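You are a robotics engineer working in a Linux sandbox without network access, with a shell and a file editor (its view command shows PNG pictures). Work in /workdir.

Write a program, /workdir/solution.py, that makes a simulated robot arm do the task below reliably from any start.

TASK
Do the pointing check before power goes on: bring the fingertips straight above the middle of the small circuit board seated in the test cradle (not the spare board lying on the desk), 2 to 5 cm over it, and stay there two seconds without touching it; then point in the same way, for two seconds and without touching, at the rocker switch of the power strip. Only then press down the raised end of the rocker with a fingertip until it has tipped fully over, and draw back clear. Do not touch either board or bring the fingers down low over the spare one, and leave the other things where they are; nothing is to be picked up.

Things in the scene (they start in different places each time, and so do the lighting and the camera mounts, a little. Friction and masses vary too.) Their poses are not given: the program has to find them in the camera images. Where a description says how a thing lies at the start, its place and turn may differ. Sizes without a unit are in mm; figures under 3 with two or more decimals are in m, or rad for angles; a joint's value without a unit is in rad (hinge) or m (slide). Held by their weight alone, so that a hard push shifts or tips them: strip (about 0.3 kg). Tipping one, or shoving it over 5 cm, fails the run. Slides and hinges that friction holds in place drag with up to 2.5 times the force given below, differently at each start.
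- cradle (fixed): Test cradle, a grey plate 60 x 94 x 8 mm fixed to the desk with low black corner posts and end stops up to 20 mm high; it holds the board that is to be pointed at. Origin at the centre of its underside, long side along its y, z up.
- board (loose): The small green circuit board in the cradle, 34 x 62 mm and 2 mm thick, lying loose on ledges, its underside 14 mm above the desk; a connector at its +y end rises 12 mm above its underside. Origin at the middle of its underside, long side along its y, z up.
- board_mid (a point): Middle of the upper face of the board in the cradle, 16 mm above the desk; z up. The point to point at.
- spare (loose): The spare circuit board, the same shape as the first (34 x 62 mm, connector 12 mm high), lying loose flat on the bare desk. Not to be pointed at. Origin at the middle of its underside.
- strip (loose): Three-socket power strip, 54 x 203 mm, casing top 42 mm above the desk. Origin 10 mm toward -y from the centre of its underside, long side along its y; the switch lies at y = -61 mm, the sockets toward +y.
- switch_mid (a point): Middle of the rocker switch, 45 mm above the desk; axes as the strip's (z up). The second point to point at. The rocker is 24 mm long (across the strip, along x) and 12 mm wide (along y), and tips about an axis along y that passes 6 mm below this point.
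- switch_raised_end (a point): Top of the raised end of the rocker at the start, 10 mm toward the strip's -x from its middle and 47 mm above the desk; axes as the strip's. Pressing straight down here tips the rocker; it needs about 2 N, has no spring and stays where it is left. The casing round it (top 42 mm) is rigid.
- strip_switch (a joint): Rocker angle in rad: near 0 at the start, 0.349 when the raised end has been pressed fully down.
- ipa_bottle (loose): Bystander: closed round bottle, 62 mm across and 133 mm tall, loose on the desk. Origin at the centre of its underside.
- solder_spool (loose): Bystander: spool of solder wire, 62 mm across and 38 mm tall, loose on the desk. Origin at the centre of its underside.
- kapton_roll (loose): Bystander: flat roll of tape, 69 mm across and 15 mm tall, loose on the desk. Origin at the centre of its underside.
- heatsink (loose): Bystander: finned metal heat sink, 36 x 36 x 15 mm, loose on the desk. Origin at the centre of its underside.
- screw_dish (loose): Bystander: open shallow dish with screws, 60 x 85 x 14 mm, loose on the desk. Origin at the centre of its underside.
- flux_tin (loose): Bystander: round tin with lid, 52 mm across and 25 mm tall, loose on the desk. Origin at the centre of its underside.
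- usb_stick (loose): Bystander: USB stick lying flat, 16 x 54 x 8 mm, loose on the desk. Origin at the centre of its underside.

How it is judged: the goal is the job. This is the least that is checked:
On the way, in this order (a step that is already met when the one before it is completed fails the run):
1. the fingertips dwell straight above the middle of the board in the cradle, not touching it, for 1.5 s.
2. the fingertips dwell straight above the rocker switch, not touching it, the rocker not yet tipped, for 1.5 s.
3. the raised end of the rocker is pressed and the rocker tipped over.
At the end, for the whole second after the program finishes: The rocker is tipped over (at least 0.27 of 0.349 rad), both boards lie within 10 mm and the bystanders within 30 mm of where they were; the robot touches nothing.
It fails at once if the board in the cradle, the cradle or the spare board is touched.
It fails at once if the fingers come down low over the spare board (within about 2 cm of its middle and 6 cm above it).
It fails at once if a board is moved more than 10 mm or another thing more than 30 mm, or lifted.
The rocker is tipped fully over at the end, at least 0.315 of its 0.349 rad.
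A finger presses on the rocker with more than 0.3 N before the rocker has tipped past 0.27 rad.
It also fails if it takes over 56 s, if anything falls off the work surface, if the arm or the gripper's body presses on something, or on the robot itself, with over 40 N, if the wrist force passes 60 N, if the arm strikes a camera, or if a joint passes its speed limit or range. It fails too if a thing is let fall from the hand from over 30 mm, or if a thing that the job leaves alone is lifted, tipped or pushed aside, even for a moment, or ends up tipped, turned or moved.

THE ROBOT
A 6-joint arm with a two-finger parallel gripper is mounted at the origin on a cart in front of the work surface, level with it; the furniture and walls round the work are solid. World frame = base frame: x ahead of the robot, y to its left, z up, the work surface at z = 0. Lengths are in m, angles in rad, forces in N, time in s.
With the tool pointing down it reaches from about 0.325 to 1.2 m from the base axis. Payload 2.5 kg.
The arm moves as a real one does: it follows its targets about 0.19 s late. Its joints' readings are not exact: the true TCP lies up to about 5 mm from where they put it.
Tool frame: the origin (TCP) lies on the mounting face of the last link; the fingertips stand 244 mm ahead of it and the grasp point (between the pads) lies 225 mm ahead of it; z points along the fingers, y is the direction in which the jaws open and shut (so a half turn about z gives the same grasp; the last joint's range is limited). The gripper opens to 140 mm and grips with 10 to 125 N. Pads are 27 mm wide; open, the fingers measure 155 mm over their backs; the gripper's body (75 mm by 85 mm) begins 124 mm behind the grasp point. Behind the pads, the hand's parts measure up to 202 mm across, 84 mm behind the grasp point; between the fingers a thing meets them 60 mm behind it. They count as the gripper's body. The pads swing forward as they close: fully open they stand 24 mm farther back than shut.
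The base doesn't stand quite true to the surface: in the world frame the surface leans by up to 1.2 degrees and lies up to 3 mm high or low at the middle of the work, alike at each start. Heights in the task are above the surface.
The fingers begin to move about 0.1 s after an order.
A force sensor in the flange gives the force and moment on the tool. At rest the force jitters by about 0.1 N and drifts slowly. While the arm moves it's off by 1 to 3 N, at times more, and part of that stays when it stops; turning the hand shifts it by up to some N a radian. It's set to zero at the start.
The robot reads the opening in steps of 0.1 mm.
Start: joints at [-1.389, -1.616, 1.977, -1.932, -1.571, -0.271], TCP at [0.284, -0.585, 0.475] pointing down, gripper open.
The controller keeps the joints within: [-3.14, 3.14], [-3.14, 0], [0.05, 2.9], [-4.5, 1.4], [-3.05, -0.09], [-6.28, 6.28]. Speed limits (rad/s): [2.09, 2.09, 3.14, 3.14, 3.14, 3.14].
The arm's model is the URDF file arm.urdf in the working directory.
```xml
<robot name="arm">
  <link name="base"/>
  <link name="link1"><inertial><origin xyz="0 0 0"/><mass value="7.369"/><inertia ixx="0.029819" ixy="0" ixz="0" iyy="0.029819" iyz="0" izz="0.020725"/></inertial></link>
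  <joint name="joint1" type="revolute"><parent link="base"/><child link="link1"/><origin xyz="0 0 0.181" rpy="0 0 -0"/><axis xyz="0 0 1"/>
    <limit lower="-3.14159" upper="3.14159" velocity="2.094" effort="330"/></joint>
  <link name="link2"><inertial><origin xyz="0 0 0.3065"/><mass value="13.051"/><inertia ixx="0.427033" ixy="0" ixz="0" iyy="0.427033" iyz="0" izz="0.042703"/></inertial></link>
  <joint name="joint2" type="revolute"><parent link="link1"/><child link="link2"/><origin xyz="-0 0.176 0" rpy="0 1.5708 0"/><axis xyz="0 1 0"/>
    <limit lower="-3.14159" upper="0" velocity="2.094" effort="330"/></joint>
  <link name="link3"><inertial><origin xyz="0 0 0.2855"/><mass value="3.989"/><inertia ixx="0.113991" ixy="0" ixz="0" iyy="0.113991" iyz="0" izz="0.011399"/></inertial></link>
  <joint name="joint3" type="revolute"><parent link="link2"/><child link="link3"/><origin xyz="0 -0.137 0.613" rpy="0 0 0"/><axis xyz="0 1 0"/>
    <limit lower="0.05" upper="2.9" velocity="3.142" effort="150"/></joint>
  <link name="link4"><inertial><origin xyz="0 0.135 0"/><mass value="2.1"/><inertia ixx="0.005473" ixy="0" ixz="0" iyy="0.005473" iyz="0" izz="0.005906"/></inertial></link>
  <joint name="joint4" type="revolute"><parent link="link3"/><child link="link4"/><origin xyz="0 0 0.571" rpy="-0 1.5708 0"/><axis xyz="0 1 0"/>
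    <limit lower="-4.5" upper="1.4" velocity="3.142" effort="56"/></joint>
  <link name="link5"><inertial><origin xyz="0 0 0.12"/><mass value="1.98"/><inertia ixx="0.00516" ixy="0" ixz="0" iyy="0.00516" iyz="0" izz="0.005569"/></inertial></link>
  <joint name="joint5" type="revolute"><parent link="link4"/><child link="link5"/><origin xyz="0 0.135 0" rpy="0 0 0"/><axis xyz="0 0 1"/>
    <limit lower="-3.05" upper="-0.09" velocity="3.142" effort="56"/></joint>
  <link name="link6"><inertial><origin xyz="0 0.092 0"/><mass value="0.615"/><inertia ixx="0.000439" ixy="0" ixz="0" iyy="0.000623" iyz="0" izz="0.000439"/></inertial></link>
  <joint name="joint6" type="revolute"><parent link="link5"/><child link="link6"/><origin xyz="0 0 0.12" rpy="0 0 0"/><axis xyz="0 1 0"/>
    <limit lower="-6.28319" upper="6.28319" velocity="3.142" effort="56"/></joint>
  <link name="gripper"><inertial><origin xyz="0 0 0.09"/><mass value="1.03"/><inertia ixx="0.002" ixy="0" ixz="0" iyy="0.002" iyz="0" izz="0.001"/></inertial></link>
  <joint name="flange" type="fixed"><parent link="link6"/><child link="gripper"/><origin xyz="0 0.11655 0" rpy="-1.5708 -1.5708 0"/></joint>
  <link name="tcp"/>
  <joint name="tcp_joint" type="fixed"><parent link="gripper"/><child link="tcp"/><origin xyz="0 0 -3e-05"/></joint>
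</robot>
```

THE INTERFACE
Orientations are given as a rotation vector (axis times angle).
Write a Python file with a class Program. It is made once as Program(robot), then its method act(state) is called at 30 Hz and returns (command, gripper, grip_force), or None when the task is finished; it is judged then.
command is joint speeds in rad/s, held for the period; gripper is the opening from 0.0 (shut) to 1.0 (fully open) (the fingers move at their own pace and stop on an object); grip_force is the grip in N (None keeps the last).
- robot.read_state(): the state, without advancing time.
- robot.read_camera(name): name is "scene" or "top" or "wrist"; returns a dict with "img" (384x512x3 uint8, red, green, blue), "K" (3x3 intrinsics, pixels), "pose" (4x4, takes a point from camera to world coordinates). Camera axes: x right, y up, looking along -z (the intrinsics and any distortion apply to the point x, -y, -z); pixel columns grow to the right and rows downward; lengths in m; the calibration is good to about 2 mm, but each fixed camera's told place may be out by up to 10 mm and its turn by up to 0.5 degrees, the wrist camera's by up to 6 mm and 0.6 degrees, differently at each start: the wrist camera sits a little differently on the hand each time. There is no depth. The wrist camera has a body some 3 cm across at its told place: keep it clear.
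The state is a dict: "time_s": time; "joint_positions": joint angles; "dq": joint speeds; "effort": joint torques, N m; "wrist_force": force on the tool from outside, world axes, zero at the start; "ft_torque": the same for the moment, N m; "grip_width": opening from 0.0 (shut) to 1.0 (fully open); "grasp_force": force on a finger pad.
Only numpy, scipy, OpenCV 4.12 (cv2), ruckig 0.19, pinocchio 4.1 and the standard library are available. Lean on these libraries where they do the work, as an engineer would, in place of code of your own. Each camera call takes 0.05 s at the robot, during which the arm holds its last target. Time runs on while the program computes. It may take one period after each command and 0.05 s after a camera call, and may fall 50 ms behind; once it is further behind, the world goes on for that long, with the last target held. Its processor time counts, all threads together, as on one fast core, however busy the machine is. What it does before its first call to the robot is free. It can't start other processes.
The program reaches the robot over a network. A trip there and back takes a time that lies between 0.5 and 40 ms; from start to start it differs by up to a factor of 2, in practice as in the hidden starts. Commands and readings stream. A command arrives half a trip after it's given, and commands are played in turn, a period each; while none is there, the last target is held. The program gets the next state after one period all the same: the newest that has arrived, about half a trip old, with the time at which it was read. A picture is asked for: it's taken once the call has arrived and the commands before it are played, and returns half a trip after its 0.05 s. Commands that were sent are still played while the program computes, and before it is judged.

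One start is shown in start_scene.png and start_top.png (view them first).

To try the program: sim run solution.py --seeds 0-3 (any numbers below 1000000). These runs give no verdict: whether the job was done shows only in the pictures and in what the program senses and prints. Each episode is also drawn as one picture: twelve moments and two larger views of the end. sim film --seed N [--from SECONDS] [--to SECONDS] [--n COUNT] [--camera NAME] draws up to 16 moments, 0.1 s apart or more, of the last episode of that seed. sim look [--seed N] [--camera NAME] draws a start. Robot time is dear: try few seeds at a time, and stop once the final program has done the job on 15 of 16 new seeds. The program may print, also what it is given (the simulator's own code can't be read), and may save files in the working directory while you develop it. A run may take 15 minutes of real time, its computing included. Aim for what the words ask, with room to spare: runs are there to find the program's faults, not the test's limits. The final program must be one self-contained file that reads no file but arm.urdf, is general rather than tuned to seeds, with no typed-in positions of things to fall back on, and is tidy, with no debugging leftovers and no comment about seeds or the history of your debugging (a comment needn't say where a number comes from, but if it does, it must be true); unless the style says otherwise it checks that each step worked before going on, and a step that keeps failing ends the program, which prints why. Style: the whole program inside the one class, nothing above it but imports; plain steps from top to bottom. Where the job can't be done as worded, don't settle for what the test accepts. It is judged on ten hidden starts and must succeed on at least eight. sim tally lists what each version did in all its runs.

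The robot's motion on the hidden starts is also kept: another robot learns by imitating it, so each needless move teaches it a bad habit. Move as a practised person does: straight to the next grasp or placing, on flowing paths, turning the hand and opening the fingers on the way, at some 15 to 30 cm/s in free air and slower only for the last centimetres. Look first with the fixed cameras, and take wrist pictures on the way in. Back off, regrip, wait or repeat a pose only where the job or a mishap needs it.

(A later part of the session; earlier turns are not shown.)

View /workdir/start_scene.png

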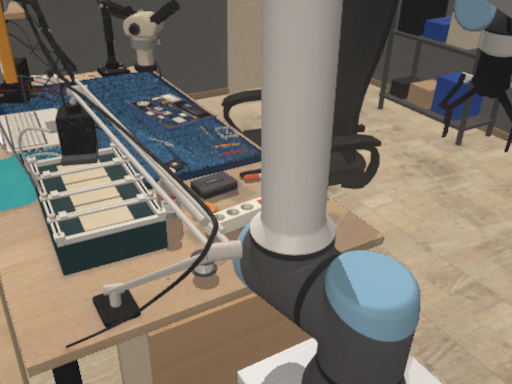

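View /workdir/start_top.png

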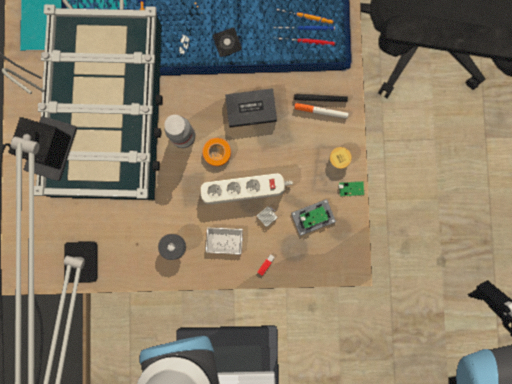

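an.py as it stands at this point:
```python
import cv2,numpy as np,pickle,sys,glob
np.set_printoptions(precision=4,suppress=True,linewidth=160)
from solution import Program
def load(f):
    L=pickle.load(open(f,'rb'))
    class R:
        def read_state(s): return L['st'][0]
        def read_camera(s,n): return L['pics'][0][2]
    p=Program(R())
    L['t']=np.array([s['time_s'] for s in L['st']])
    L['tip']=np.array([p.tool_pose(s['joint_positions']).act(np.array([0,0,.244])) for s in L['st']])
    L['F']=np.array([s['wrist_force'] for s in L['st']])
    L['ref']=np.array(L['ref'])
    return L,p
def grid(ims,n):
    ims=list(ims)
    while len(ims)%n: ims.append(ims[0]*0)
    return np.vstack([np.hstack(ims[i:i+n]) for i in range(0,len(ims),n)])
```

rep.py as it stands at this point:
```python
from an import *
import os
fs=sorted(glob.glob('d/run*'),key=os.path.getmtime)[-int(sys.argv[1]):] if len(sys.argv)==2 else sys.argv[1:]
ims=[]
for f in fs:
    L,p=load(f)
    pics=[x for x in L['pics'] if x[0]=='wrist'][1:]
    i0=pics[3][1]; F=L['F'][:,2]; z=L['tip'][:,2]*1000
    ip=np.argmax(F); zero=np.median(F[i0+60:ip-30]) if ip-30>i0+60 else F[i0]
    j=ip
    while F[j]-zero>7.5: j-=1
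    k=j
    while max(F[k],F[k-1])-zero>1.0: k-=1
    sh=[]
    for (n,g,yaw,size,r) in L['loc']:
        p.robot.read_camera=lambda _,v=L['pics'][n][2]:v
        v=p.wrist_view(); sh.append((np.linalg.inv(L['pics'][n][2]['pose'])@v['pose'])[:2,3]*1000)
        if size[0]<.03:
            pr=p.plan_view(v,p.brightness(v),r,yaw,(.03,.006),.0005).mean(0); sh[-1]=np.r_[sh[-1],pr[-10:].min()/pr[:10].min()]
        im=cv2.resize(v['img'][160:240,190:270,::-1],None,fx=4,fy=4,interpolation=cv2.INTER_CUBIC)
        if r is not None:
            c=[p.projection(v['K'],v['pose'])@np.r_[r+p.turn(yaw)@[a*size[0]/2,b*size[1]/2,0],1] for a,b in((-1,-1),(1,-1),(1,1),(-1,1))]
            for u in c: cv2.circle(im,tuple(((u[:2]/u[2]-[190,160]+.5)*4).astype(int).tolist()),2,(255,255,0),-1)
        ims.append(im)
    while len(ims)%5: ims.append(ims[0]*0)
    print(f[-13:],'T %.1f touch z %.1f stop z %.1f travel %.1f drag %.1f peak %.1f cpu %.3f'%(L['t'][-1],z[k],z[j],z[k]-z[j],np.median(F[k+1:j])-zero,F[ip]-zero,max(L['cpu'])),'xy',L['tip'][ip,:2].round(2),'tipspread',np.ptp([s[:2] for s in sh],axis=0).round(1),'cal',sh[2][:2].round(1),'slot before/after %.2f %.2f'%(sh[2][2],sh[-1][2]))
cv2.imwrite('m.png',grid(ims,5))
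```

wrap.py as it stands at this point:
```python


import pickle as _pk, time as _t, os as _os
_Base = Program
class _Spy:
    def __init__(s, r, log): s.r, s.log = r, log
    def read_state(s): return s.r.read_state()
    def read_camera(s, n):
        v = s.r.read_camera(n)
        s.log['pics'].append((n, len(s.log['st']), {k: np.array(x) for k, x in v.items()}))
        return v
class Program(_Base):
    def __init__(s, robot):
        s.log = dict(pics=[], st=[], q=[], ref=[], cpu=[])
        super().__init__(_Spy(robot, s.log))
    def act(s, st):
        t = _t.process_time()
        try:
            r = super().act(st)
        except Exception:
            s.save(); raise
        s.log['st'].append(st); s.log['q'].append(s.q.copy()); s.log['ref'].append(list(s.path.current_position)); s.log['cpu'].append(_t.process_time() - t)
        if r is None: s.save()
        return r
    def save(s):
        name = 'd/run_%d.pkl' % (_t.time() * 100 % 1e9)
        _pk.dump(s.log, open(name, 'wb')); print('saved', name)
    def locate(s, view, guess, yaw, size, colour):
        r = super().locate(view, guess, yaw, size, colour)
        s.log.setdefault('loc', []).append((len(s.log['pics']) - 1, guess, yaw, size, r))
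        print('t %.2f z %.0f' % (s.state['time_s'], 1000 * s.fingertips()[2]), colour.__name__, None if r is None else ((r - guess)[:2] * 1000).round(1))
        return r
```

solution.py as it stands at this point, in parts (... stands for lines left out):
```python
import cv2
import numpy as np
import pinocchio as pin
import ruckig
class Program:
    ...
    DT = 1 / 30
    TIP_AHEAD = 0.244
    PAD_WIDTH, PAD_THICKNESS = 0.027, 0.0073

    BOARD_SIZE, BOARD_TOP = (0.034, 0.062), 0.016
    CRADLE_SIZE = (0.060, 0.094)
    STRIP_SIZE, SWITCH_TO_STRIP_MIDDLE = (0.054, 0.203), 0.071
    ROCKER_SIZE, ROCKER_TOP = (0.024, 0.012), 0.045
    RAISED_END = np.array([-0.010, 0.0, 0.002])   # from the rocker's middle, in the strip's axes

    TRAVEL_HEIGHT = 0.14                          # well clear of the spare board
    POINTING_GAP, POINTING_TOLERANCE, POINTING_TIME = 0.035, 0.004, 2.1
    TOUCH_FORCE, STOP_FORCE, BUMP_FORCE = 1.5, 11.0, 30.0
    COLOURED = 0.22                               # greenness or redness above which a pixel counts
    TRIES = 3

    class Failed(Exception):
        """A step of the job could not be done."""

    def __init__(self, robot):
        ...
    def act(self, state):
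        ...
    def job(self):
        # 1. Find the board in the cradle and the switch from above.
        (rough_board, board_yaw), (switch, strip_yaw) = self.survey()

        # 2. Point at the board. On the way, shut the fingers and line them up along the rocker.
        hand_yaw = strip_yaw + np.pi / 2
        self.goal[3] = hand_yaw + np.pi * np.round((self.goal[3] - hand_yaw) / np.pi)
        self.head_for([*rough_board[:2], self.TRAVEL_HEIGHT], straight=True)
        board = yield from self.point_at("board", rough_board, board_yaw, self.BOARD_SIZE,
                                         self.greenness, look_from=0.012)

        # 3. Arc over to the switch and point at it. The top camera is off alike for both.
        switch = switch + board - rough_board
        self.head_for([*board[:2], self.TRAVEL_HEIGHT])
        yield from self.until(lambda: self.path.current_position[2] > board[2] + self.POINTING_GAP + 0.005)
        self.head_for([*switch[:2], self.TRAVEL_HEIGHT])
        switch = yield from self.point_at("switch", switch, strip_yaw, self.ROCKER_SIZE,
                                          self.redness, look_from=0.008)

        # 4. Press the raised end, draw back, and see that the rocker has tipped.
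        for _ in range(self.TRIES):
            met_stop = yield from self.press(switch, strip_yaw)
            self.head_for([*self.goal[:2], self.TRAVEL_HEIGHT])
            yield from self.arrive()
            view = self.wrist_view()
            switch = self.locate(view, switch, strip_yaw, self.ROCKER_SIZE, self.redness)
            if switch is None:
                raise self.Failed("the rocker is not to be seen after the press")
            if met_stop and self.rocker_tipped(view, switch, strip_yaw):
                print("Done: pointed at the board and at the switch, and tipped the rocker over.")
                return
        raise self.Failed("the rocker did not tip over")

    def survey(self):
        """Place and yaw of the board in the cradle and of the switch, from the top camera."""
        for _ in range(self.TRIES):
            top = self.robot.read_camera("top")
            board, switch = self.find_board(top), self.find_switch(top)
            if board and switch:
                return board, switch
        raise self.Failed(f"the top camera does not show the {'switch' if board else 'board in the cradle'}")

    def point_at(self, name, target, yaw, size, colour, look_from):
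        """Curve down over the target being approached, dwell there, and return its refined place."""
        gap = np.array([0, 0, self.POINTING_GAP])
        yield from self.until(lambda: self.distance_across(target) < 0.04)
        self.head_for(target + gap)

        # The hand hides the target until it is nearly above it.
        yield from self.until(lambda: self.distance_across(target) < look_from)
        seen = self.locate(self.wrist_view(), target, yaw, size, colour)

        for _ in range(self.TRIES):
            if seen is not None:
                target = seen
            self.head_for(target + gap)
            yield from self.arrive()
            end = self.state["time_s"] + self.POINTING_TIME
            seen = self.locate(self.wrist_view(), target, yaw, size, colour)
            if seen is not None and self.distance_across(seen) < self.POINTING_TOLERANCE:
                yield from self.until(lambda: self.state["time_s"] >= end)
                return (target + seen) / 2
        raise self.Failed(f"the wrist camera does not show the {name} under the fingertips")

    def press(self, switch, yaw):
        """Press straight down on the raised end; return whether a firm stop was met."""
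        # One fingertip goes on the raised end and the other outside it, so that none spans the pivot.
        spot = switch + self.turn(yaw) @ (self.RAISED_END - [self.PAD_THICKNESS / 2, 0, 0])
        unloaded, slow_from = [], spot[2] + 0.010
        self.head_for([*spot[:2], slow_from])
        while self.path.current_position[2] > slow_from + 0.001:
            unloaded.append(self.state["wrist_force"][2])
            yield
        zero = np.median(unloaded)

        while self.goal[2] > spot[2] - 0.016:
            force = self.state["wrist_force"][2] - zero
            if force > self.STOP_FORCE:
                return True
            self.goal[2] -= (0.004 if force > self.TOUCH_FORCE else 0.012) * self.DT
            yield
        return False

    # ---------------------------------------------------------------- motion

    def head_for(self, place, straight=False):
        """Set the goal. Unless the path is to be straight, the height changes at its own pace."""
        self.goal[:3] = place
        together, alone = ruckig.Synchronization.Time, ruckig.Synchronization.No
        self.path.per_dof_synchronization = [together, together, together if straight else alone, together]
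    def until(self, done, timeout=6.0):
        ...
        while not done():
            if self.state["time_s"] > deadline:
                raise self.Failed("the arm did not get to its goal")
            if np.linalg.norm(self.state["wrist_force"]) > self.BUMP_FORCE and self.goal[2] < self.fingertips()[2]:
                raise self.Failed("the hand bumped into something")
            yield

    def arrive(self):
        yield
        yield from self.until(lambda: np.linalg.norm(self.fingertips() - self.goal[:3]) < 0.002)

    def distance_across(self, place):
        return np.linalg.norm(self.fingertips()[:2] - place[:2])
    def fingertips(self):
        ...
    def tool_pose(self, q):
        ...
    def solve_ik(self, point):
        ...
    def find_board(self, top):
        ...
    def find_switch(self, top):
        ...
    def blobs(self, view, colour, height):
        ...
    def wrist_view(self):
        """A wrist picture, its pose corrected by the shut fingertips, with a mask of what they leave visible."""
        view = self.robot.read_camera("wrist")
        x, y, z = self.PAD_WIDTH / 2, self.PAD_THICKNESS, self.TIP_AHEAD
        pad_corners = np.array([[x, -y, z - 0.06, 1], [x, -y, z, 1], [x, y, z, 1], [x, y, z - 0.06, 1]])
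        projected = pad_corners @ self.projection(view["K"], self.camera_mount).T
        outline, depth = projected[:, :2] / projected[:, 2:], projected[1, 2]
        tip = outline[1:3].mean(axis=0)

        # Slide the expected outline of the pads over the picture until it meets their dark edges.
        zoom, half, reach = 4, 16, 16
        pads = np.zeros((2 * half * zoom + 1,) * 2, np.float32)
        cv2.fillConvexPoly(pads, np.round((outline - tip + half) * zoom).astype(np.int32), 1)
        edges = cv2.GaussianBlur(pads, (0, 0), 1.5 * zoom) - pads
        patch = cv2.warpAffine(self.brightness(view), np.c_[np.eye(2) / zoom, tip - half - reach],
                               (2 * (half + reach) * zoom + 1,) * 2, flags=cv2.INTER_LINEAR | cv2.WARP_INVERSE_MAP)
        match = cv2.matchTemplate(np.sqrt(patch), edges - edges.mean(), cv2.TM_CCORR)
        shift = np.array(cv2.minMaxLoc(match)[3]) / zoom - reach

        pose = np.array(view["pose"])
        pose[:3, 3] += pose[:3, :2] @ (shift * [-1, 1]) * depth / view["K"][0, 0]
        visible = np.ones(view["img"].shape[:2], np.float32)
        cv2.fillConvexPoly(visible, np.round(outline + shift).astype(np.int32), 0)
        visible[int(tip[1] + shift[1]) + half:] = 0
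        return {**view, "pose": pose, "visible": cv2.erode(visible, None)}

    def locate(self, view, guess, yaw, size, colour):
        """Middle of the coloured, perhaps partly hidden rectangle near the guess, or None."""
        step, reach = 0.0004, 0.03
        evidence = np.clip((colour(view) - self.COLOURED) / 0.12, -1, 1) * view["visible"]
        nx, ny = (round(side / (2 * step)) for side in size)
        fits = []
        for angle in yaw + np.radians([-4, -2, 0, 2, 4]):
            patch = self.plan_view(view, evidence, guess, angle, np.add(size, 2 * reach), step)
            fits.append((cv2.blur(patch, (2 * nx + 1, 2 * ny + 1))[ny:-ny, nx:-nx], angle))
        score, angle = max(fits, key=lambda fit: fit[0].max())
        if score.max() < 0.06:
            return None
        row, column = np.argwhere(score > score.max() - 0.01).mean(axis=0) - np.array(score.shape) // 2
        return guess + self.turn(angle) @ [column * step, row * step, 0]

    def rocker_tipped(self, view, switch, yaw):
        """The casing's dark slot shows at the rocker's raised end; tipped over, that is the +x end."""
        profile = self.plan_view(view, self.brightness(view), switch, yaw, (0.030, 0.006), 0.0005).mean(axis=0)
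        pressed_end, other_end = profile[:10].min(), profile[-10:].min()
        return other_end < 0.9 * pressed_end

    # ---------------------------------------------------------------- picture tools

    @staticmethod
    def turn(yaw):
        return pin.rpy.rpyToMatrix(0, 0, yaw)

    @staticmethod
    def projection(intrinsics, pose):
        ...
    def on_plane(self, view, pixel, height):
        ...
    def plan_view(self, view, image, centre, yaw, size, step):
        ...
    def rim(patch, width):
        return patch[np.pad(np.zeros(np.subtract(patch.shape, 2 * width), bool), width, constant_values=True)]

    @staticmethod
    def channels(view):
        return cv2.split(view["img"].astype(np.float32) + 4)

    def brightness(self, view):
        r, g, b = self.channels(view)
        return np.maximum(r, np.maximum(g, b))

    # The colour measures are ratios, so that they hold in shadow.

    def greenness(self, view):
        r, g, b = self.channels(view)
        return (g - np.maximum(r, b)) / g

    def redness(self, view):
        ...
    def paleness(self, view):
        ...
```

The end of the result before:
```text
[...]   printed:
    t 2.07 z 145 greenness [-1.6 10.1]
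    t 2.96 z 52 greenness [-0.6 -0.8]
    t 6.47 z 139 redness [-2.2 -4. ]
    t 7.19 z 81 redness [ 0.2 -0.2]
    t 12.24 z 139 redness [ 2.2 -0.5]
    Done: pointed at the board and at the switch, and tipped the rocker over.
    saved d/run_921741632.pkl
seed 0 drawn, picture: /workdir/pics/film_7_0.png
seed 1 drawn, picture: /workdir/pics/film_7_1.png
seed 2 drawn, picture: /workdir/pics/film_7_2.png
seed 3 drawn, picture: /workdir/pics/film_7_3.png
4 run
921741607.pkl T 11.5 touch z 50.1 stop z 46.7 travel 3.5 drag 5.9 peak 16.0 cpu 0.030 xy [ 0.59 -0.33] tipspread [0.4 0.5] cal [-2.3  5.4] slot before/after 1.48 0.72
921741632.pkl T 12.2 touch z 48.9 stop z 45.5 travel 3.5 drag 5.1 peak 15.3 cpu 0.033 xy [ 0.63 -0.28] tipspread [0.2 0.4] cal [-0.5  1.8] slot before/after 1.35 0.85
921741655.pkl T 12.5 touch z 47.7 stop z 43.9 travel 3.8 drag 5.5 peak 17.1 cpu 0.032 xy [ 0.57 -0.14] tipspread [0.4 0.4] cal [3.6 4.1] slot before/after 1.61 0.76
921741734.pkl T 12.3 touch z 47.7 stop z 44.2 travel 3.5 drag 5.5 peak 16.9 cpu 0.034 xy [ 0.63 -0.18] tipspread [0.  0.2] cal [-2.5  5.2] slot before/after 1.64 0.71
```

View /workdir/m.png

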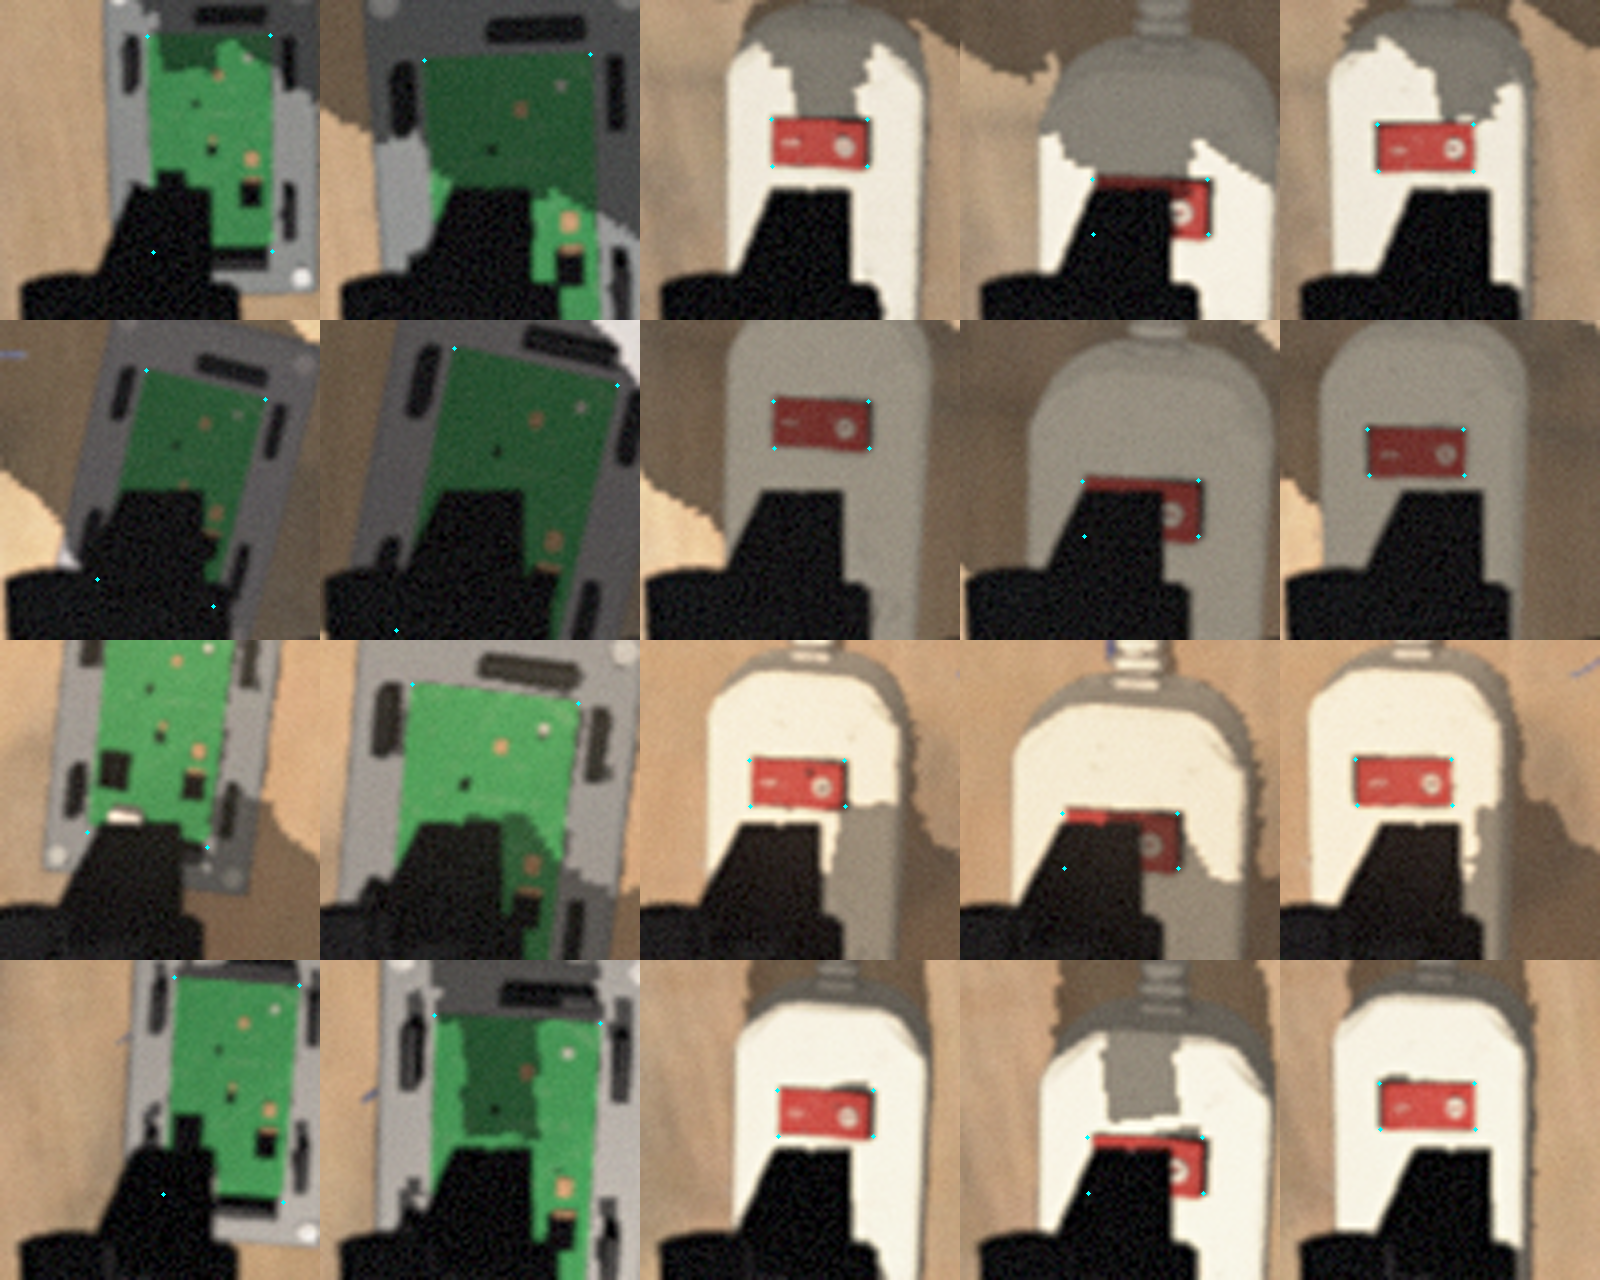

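```bash
cd /workdir; cat > plot.py <<'E'
from an import *
import os
fs=sorted(glob.glob('d/run*'),key=os.path.getmtime)[-int(sys.argv[1]):]
W=np.full((1000,1500,3),255,np.uint8)
cols=[(200,0,0),(0,150,0),(0,0,220),(0,150,200),(180,0,180),(120,120,0),(0,0,0),(120,120,120)]
def pl(x,y,box,xr,yr,c):
    X=box[0]+(x-xr[0])/(xr[1]-xr[0])*box[2]; Y=box[1]+box[3]-(y-yr[0])/(yr[1]-yr[0])*box[3]
    cv2.polylines(W,[np.c_[X,Y].astype(np.int32)],False,c,1,cv2.LINE_AA)
for n,f in enumerate(fs):
    L,p=load(f); c=cols[n%8]; tip=L['tip']; F=L['F'][:,2]; ip=F.argmax()
    i0=ip-75
    pl(tip[i0:ip,2]*1000-tip[ip,2]*1000,F[i0:ip],(0,0,700,480),(25,-1),(-2,18),c)
    s=np.r_[0,np.cumsum(np.linalg.norm(np.diff(tip[:,:2],axis=0),axis=1))]
    pl(s,tip[:,2],(720,0,780,480),(0,.78),(0,.48),c)
    v=np.linalg.norm(np.diff(tip,axis=0),axis=1)/np.maximum(np.diff(L['t']),1e-3)
    pl(L['t'][1:],v,(0,510,1500,480),(0,13),(0,.35),c)
for y in (0,1.5,5,11): pl(np.array([25,-1]),np.array([y,y]),(0,0,700,480),(25,-1),(-2,18),(200,200,200))
for y in (.1,.2,.3): pl(np.array([0,13]),np.array([y,y]),(0,510,1500,480),(0,13),(0,.35),(200,200,200))
cv2.imwrite('m2.png',W)
E
python plot.py 4
```

View /workdir/m2.png

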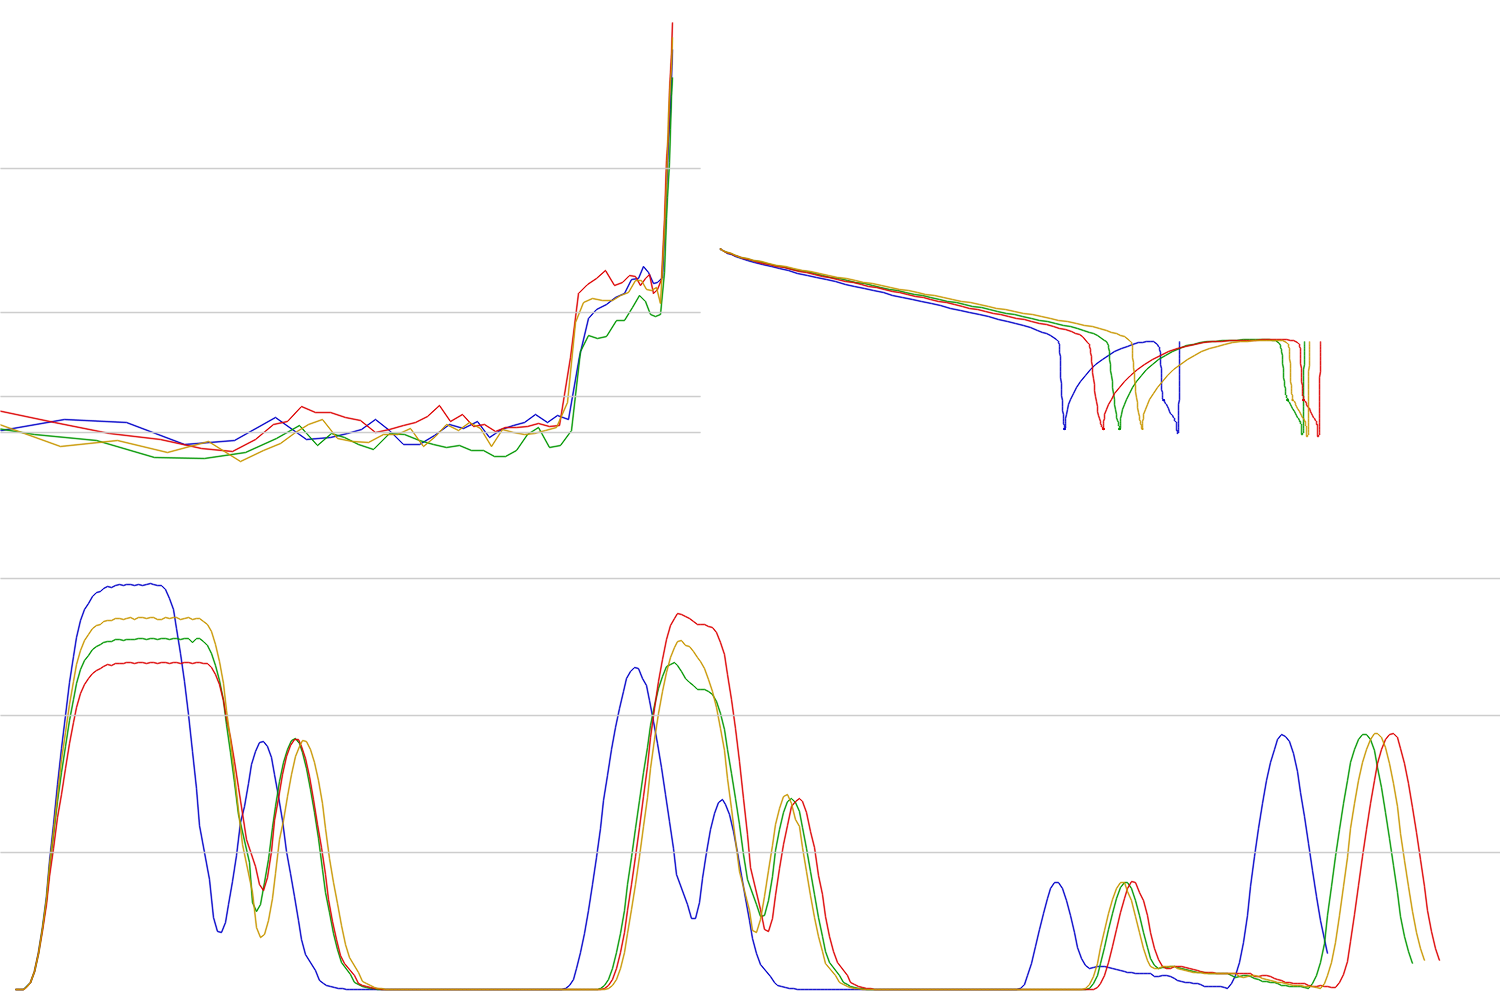

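```bash
cd /workdir; python - <<'E'
s=open('solution.py').read()
def rep(a,b):
    global s
    assert s.count(a)==1,a
    s=s.replace(a,b)
def between(a,b,new):
    global s
    i=s.index(a); j=s.index(b,i); s=s[:i]+new+s[j:]
between("        # 4. Press the raised end","    def survey",'''        # 4. Press the raised end and draw back. It is over if it gave its full way before the stop.
        first_touch = -np.inf
        for _ in range(self.TRIES):
            touch, stop = yield from self.press(switch, strip_yaw)
            self.head_for([*self.goal[:2], self.TRAVEL_HEIGHT])
            yield from self.arrive()
            if stop is not None:
                first_touch = max(first_touch, touch)
                if first_touch - stop > self.LEAST_ROCKER_TRAVEL:
                    print(f"Done: the rocker gave {1000 * (first_touch - stop):.1f} mm and is at its stop.")
                    return
            switch = self.locate(self.wrist_view(), switch, strip_yaw, self.ROCKER_SIZE, self.redness)
            if switch is None:
                raise self.Failed("the press missed and the rocker is not to be seen")
        raise self.Failed("the rocker did not give its full way")

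''')
between("    def rocker_tipped","    # ---------------------------------------------------------------- picture tools","")
between("    def brightness","    # The colour measures","")
rep('''        patch = cv2.warpAffine(self.brightness(view), np''','''        brightness = np.maximum.reduce(self.channels(view))
        patch = cv2.warpAffine(brightness, np''')
rep('''        yield from self.until(lambda: self.distance_across(target) < 0.04)
''','''        yield from self.until(lambda: self.state["grip_width"] < 0.01, "the fingers did not shut")
        yield from self.until(lambda: np.linalg.norm(self.goal[:3] - self.path.current_position[:3]) < 0.04)
''')
rep('''"""Press straight down on the raised end; return whether a firm stop was met."""''','''"""Press straight down on the raised end; return the heights of first touch and of the firm stop."""''')
between("        while self.goal[2] > spot[2] - 0.016","    # ---------------------------------------------------------------- motion",'''        heights, loads = [], []
        while self.goal[2] > spot[2] - 0.016:
            force = self.state["wrist_force"][2] - zero
            heights.append(self.fingertips()[2])
            loads.append(np.clip(force / self.TOUCH_FORCE - 1, -1, 1))
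            if force > self.STOP_FORCE:
                # The touch is where the readings turn from mostly unloaded to mostly loaded.
                return heights[np.argmin(np.cumsum(loads))], heights[-1]
            self.goal[2] -= (0.004 if force > self.TOUCH_FORCE else 0.012) * self.DT
            yield
        return None, None

''')
between("    def until","    def arrive",'''    def until(self, done, complaint="the arm did not get to its goal", timeout=6.0):
        """Let the motion run until done() holds."""
        deadline = self.state["time_s"] + timeout
        while not done():
            if self.state["time_s"] > deadline:
                raise self.Failed(complaint)
            rising = self.goal[2] > self.fingertips()[2] + 0.002
            if not rising and np.linalg.norm(self.state["wrist_force"]) > self.BUMP_FORCE:
                raise self.Failed("the hand bumped into something")
            yield

''')
rep("1.5, 11.0, 30.0","1.2, 11.0, 30.0")
rep('''in the strip's axes
''','''in the strip's axes
    LEAST_ROCKER_TRAVEL = 0.003                   # bringing the rocker only level takes about 0.002
''')
open('solution.py','w').write(s)
r=open('rep.py').read()
r=r.replace("p.brightness(v)","np.maximum.reduce(p.channels(v))").replace("len(ims)%5","len(ims)%4").replace("grid(ims,5)","grid(ims,8)").replace("fx=4,fy=4","fx=3,fy=3").replace("+.5)*4","+.5)*3").replace(",'slot before/after %.2f %.2f'%(sh[2][2],sh[-1][2]))",",'dwell',dw)")
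r=r.replace("    sh=[]\n","""    sh=[]; dw=[]
    for (n,g,yaw,size,r) in (L['loc'][1],L['loc'][3]):
        d=L['tip']-r; ok=(np.hypot(d[:,0],d[:,1])<.003)&(abs(d[:,2]-.035)<.005); dw.append(round(float(np.ptp(L['t'][ok])),2))
""")
open('rep.py','w').write(r)
E
cat solution.py wrap.py > dev.py; sim run dev.py --seeds 100-103 | grep -v drawn; python rep.py 4; python plot.py 4
```

View /workdir/m.png

View /workdir/m2.png

```text
seed 100: ran (12.94 s)
  peaks (forces smoothed over 0.04 s; joint_speed as a share of its limit): {'wrist_N': 17.63, 'joint_speed': 0.25}
  printed:
    t 1.90 z 136 greenness [ 1.3 15.4]
    t 2.59 z 53 greenness [ 0.3 -0.3]
    t 5.97 z 129 redness [-0.3 -3.1]
    t 6.53 z 81 redness [ 0.2 -0.9]
    Done: the rocker gave 3.8 mm and is at its stop.
    saved d/run_921751442.pkl
seed 101: ran (12.77 s)
  peaks (forces smoothed over 0.04 s; joint_speed as a share of its limit): {'wrist_N': 16.42, 'joint_speed': 0.23}
  printed:
    t 1.80 z 135 greenness [-4.   4.5]
    t 2.48 z 53 greenness [ 0.3 -0.9]
    t 5.84 z 126 redness [ 0.7 -4.2]
    t 6.36 z 81 redness [ 0.4 -0.4]
    Done: the rocker gave 3.9 mm and is at its stop.
    saved d/run_921751221.pkl
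seed 102: ran (13.37 s)
  peaks (forces smoothed over 0.04 s; joint_speed as a share of its limit): {'wrist_N': 16.61, 'joint_speed': 0.23}
  printed:
    t 2.33 z 136 greenness [-14.3  -7.2]
    t 3.05 z 52 greenness [0.3 0.5]
    t 6.33 z 126 redness [ 0.1 -2.7]
    t 6.86 z 81 redness [ 1.3 -0.3]
    Done: the rocker gave 4.1 mm and is at its stop.
    saved d/run_921751221.pkl
seed 103: ran (13.21 s)
  peaks (forces smoothed over 0.04 s; joint_speed as a share of its limit): {'wrist_N': 16.45, 'joint_speed': 0.23}
  printed:
    t 1.83 z 139 greenness [ -5.3 -16.9]
    t 2.62 z 52 greenness [0.1 0. ]
    t 6.17 z 129 redness [ 1.7 -4.6]
    t 6.72 z 81 redness [1.  0.2]
    Done: the rocker gave 3.6 mm and is at its stop.
    saved d/run_921751282.pkl
4 run
921741734.pkl T 12.3 touch z 47.7 stop z 44.2 travel 3.5 drag 5.5 peak 16.9 cpu 0.034 xy [ 0.63 -0.18] tipspread [0.  0.2] cal [-2.5  5.2] dwell [2.48, 2.48]
921751221.pkl T 12.1 touch z 48.1 stop z 44.3 travel 3.8 drag 5.7 peak 16.8 cpu 0.033 xy [ 0.65 -0.2 ] tipspread [0.2 0. ] cal [-0.9 -2.5] dwell [2.52, 2.48]
921751282.pkl T 11.9 touch z 47.3 stop z 43.9 travel 3.4 drag 6.4 peak 16.8 cpu 0.035 xy [ 0.68 -0.18] tipspread [0.2 0.2] cal [-3.9  3.6] dwell [2.52, 2.48]
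921751442.pkl T 11.6 touch z 48.1 stop z 44.6 travel 3.5 drag 6.0 peak 17.7 cpu 0.032 xy [ 0.56 -0.18] tipspread [0.2 0.2] cal [-0.7  4.5] dwell [2.48, 2.52]
```

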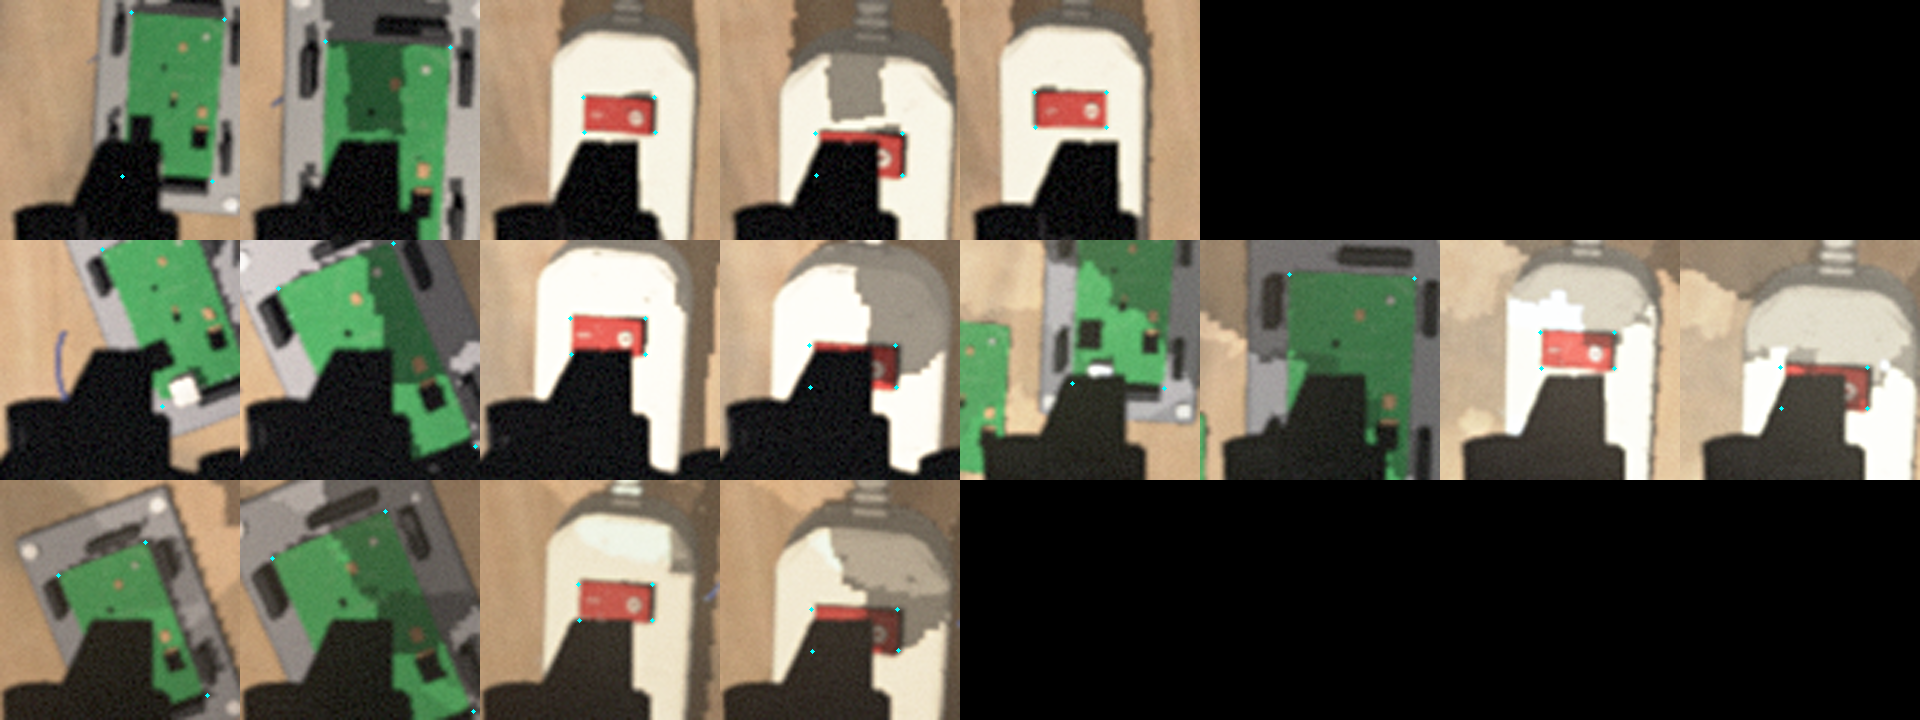

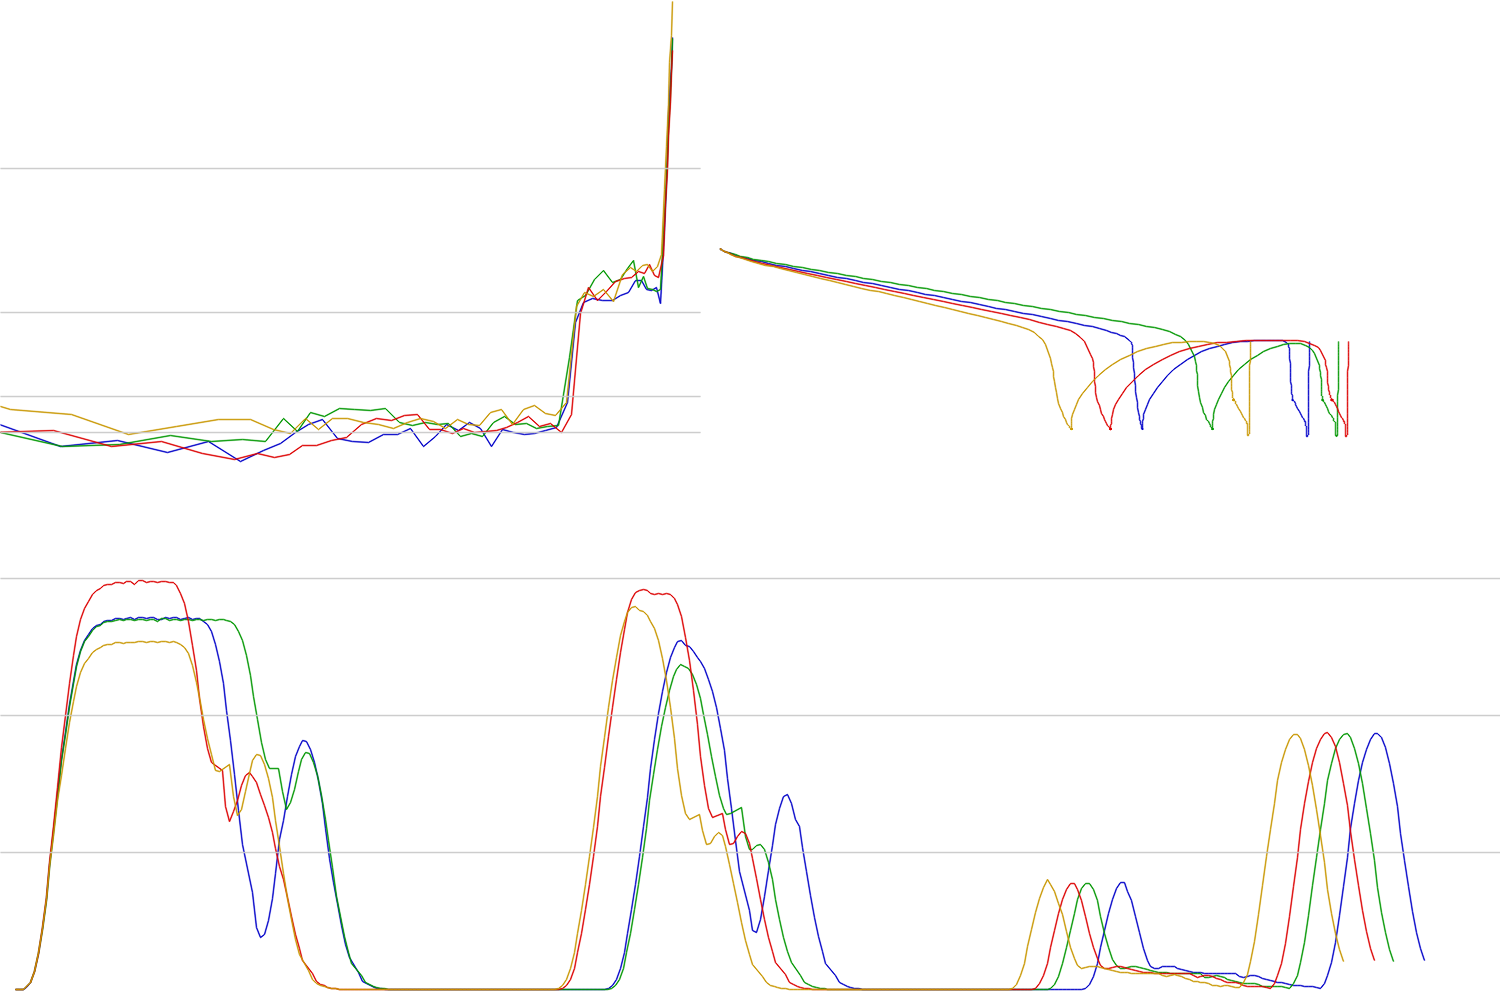

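```bash
cd /workdir; sed -i 's/step, reach = 0.0004, 0.03$/step, reach = 0.0004, 0.022               # a longer reach could take in the spare board/' solution.py
sed -i "s/(_t.time() \* 100 % 1e9)/int.from_bytes(_os.urandom(4), 'big')/" wrap.py
cat solution.py wrap.py > dev.py; cat >> dev.py <<'E'
    def press(s, switch, yaw):
        s.n = getattr(s, 'n', 0) + 1
        r = yield from super().press(switch + (s.turn(yaw) @ [0.011, 0, 0] if s.n == 1 else 0), yaw)
        print('press', r)
        return r
E
sim run dev.py --seeds 104; cat solution.py | sed -n 1,175p
```

```text
seed 104: ran (16.15 s)
  peaks (forces smoothed over 0.04 s; joint_speed as a share of its limit): {'wrist_N': 22.58, 'joint_speed': 0.23}
  printed:
    t 1.87 z 131 greenness [-2.3  2. ]
    t 2.52 z 53 greenness [ 9.1 -3.3]
    t 3.08 z 51 greenness [-0.2  0.1]
    t 6.62 z 126 redness [-1.6 -4.2]
    t 7.14 z 81 redness [0.9 0.3]
    press (np.float64(0.04972050417647139), np.float64(0.047942952180371895))
    t 11.76 z 138 redness [ 1.1 -0.8]
    press (np.float64(0.048113260821657955), np.float64(0.04608448641973209))
    Done: the rocker gave 3.6 mm and is at its stop.
    saved d/run_208891177.pkl
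seed 104 drawn, picture: /workdir/pics/film_12_104.png
1 run
import cv2
import numpy as np
import pinocchio as pin
import ruckig


class Program:
    """Point at the board in the cradle, point at the rocker switch, then press the rocker over.

    The top camera finds both roughly. The wrist camera, aligned on the shut fingertips in its own
    picture, refines each on the way in. The press ends on the force of the rocker's stop.
    Places are those of the fingertips, with the hand pointing down. Units: m, rad, N, s.
    """

    DT = 1 / 30
    TIP_AHEAD = 0.244
    PAD_WIDTH, PAD_THICKNESS = 0.027, 0.0073

    BOARD_SIZE, BOARD_TOP = (0.034, 0.062), 0.016
    CRADLE_SIZE = (0.060, 0.094)
    STRIP_SIZE, SWITCH_TO_STRIP_MIDDLE = (0.054, 0.203), 0.071
    ROCKER_SIZE, ROCKER_TOP = (0.024, 0.012), 0.045
    RAISED_END = np.array([-0.010, 0.0, 0.002])   # from the rocker's middle, in the strip's axes
    LEAST_ROCKER_TRAVEL = 0.003                   # bringing the rocker only level takes about 0.002

    TRAVEL_HEIGHT = 0.14                          # well clear of the spare board
    POINTING_GAP, POINTING_TOLERANCE, POINTING_TIME = 0.035, 0.004, 2.1
    TOUCH_FORCE, STOP_FORCE, BUMP_FORCE = 1.2, 11.0, 30.0
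    COLOURED = 0.22                               # greenness or redness above which a pixel counts
    TRIES = 3

    class Failed(Exception):
        """A step of the job could not be done."""

    def __init__(self, robot):
        cv2.setNumThreads(1)
        self.model = pin.buildModelFromUrdf("arm.urdf")
        self.data = self.model.createData()
        self.tcp = self.model.getFrameId("tcp")

        self.robot = robot
        self.state = robot.read_state()
        self.q = np.array(self.state["joint_positions"], float)
        tool = self.tool_pose(self.q)
        self.camera_mount = tool.inverse().homogeneous @ robot.read_camera("wrist")["pose"]

        # The steps set the goal (x, y, z, yaw); ruckig blends the motion towards it.
        self.goal = np.append(self.fingertips(), pin.rpy.matrixToRpy(tool.rotation)[2])
        self.ruckig = ruckig.Ruckig(4, self.DT)
        self.path, self.next_point = ruckig.InputParameter(4), ruckig.OutputParameter(4)
        self.path.current_position = self.goal.tolist()
        self.path.max_velocity = [0.22, 0.22, 0.2, 1.0]
        self.path.max_acceleration = [0.7, 0.7, 0.7, 2.5]
        self.path.max_jerk = [5.0, 5.0, 5.0, 20.0]
        self.steps = self.job()

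    def act(self, state):
        self.state = state
        try:
            next(self.steps)
        except StopIteration:
            return None
        except self.Failed as why:
            print(f"Stopped: {why}.")
            return None
        self.path.target_position = self.goal.tolist()
        self.ruckig.update(self.path, self.next_point)
        self.next_point.pass_to_input(self.path)
        q = self.solve_ik(np.array(self.next_point.new_position))
        speeds, self.q = (q - self.q) / self.DT, q
        return speeds, 0.0, 40.0

    # ---------------------------------------------------------------- the job

    def job(self):
        # 1. Find the board in the cradle and the switch from above.
        (rough_board, board_yaw), (switch, strip_yaw) = self.survey()

        # 2. Point at the board. On the way, shut the fingers and line them up along the rocker.
        hand_yaw = strip_yaw + np.pi / 2
        self.goal[3] = hand_yaw + np.pi * np.round((self.goal[3] - hand_yaw) / np.pi)
        self.head_for([*rough_board[:2], self.TRAVEL_HEIGHT], straight=True)
        board = yield from self.point_at("board", rough_board, board_yaw, self.BOARD_SIZE,
                                         self.greenness, look_from=0.012)

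        # 3. Arc over to the switch and point at it. The top camera is off alike for both.
        switch = switch + board - rough_board
        self.head_for([*board[:2], self.TRAVEL_HEIGHT])
        yield from self.until(lambda: self.path.current_position[2] > board[2] + self.POINTING_GAP + 0.005)
        self.head_for([*switch[:2], self.TRAVEL_HEIGHT])
        switch = yield from self.point_at("switch", switch, strip_yaw, self.ROCKER_SIZE,
                                          self.redness, look_from=0.008)

        # 4. Press the raised end and draw back. It is over if it gave its full way before the stop.
        first_touch = -np.inf
        for _ in range(self.TRIES):
            touch, stop = yield from self.press(switch, strip_yaw)
            self.head_for([*self.goal[:2], self.TRAVEL_HEIGHT])
            yield from self.arrive()
            if stop is not None:
                first_touch = max(first_touch, touch)
                if first_touch - stop > self.LEAST_ROCKER_TRAVEL:
                    print(f"Done: the rocker gave {1000 * (first_touch - stop):.1f} mm and is at its stop.")
                    return
            switch = self.locate(self.wrist_view(), switch, strip_yaw, self.ROCKER_SIZE, self.redness)
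            if switch is None:
                raise self.Failed("the press missed and the rocker is not to be seen")
        raise self.Failed("the rocker did not give its full way")

    def survey(self):
        """Place and yaw of the board in the cradle and of the switch, from the top camera."""
        for _ in range(self.TRIES):
            top = self.robot.read_camera("top")
            board, switch = self.find_board(top), self.find_switch(top)
            if board and switch:
                return board, switch
        raise self.Failed(f"the top camera does not show the {'switch' if board else 'board in the cradle'}")

    def point_at(self, name, target, yaw, size, colour, look_from):
        """Curve down over the target being approached, dwell there, and return its refined place."""
        gap = np.array([0, 0, self.POINTING_GAP])
        yield from self.until(lambda: self.state["grip_width"] < 0.01, "the fingers did not shut")
        yield from self.until(lambda: np.linalg.norm(self.goal[:3] - self.path.current_position[:3]) < 0.04)
        self.head_for(target + gap)

        # The hand hides the target until it is nearly above it.
        yield from self.until(lambda: self.distance_across(target) < look_from)
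        seen = self.locate(self.wrist_view(), target, yaw, size, colour)

        for _ in range(self.TRIES):
            if seen is not None:
                target = seen
            self.head_for(target + gap)
            yield from self.arrive()
            end = self.state["time_s"] + self.POINTING_TIME
            seen = self.locate(self.wrist_view(), target, yaw, size, colour)
            if seen is not None and self.distance_across(seen) < self.POINTING_TOLERANCE:
                yield from self.until(lambda: self.state["time_s"] >= end)
                return (target + seen) / 2
        raise self.Failed(f"the wrist camera does not show the {name} under the fingertips")

    def press(self, switch, yaw):
        """Press straight down on the raised end; return the heights of first touch and of the firm stop."""
        # One fingertip goes on the raised end and the other outside it, so that none spans the pivot.
        spot = switch + self.turn(yaw) @ (self.RAISED_END - [self.PAD_THICKNESS / 2, 0, 0])
        unloaded, slow_from = [], spot[2] + 0.010
        self.head_for([*spot[:2], slow_from])
        while self.path.current_position[2] > slow_from + 0.001:
            unloaded.append(self.state["wrist_force"][2])
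            yield
        zero = np.median(unloaded)

        heights, loads = [], []
        while self.goal[2] > spot[2] - 0.016:
            force = self.state["wrist_force"][2] - zero
            heights.append(self.fingertips()[2])
            loads.append(np.clip(force / self.TOUCH_FORCE - 1, -1, 1))
            if force > self.STOP_FORCE:
                # The touch is where the readings turn from mostly unloaded to mostly loaded.
                return heights[np.argmin(np.cumsum(loads))], heights[-1]
            self.goal[2] -= (0.004 if force > self.TOUCH_FORCE else 0.012) * self.DT
            yield
        return None, None

    # ---------------------------------------------------------------- motion

    def head_for(self, place, straight=False):
        """Set the goal. Unless the path is to be straight, the height changes at its own pace."""
        self.goal[:3] = place
        together, alone = ruckig.Synchronization.Time, ruckig.Synchronization.No
        self.path.per_dof_synchronization = [together, together, together if straight else alone, together]

    def until(self, done, complaint="the arm did not get to its goal", timeout=6.0):
        """Let the motion run until done() holds."""
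        deadline = self.state["time_s"] + timeout
```

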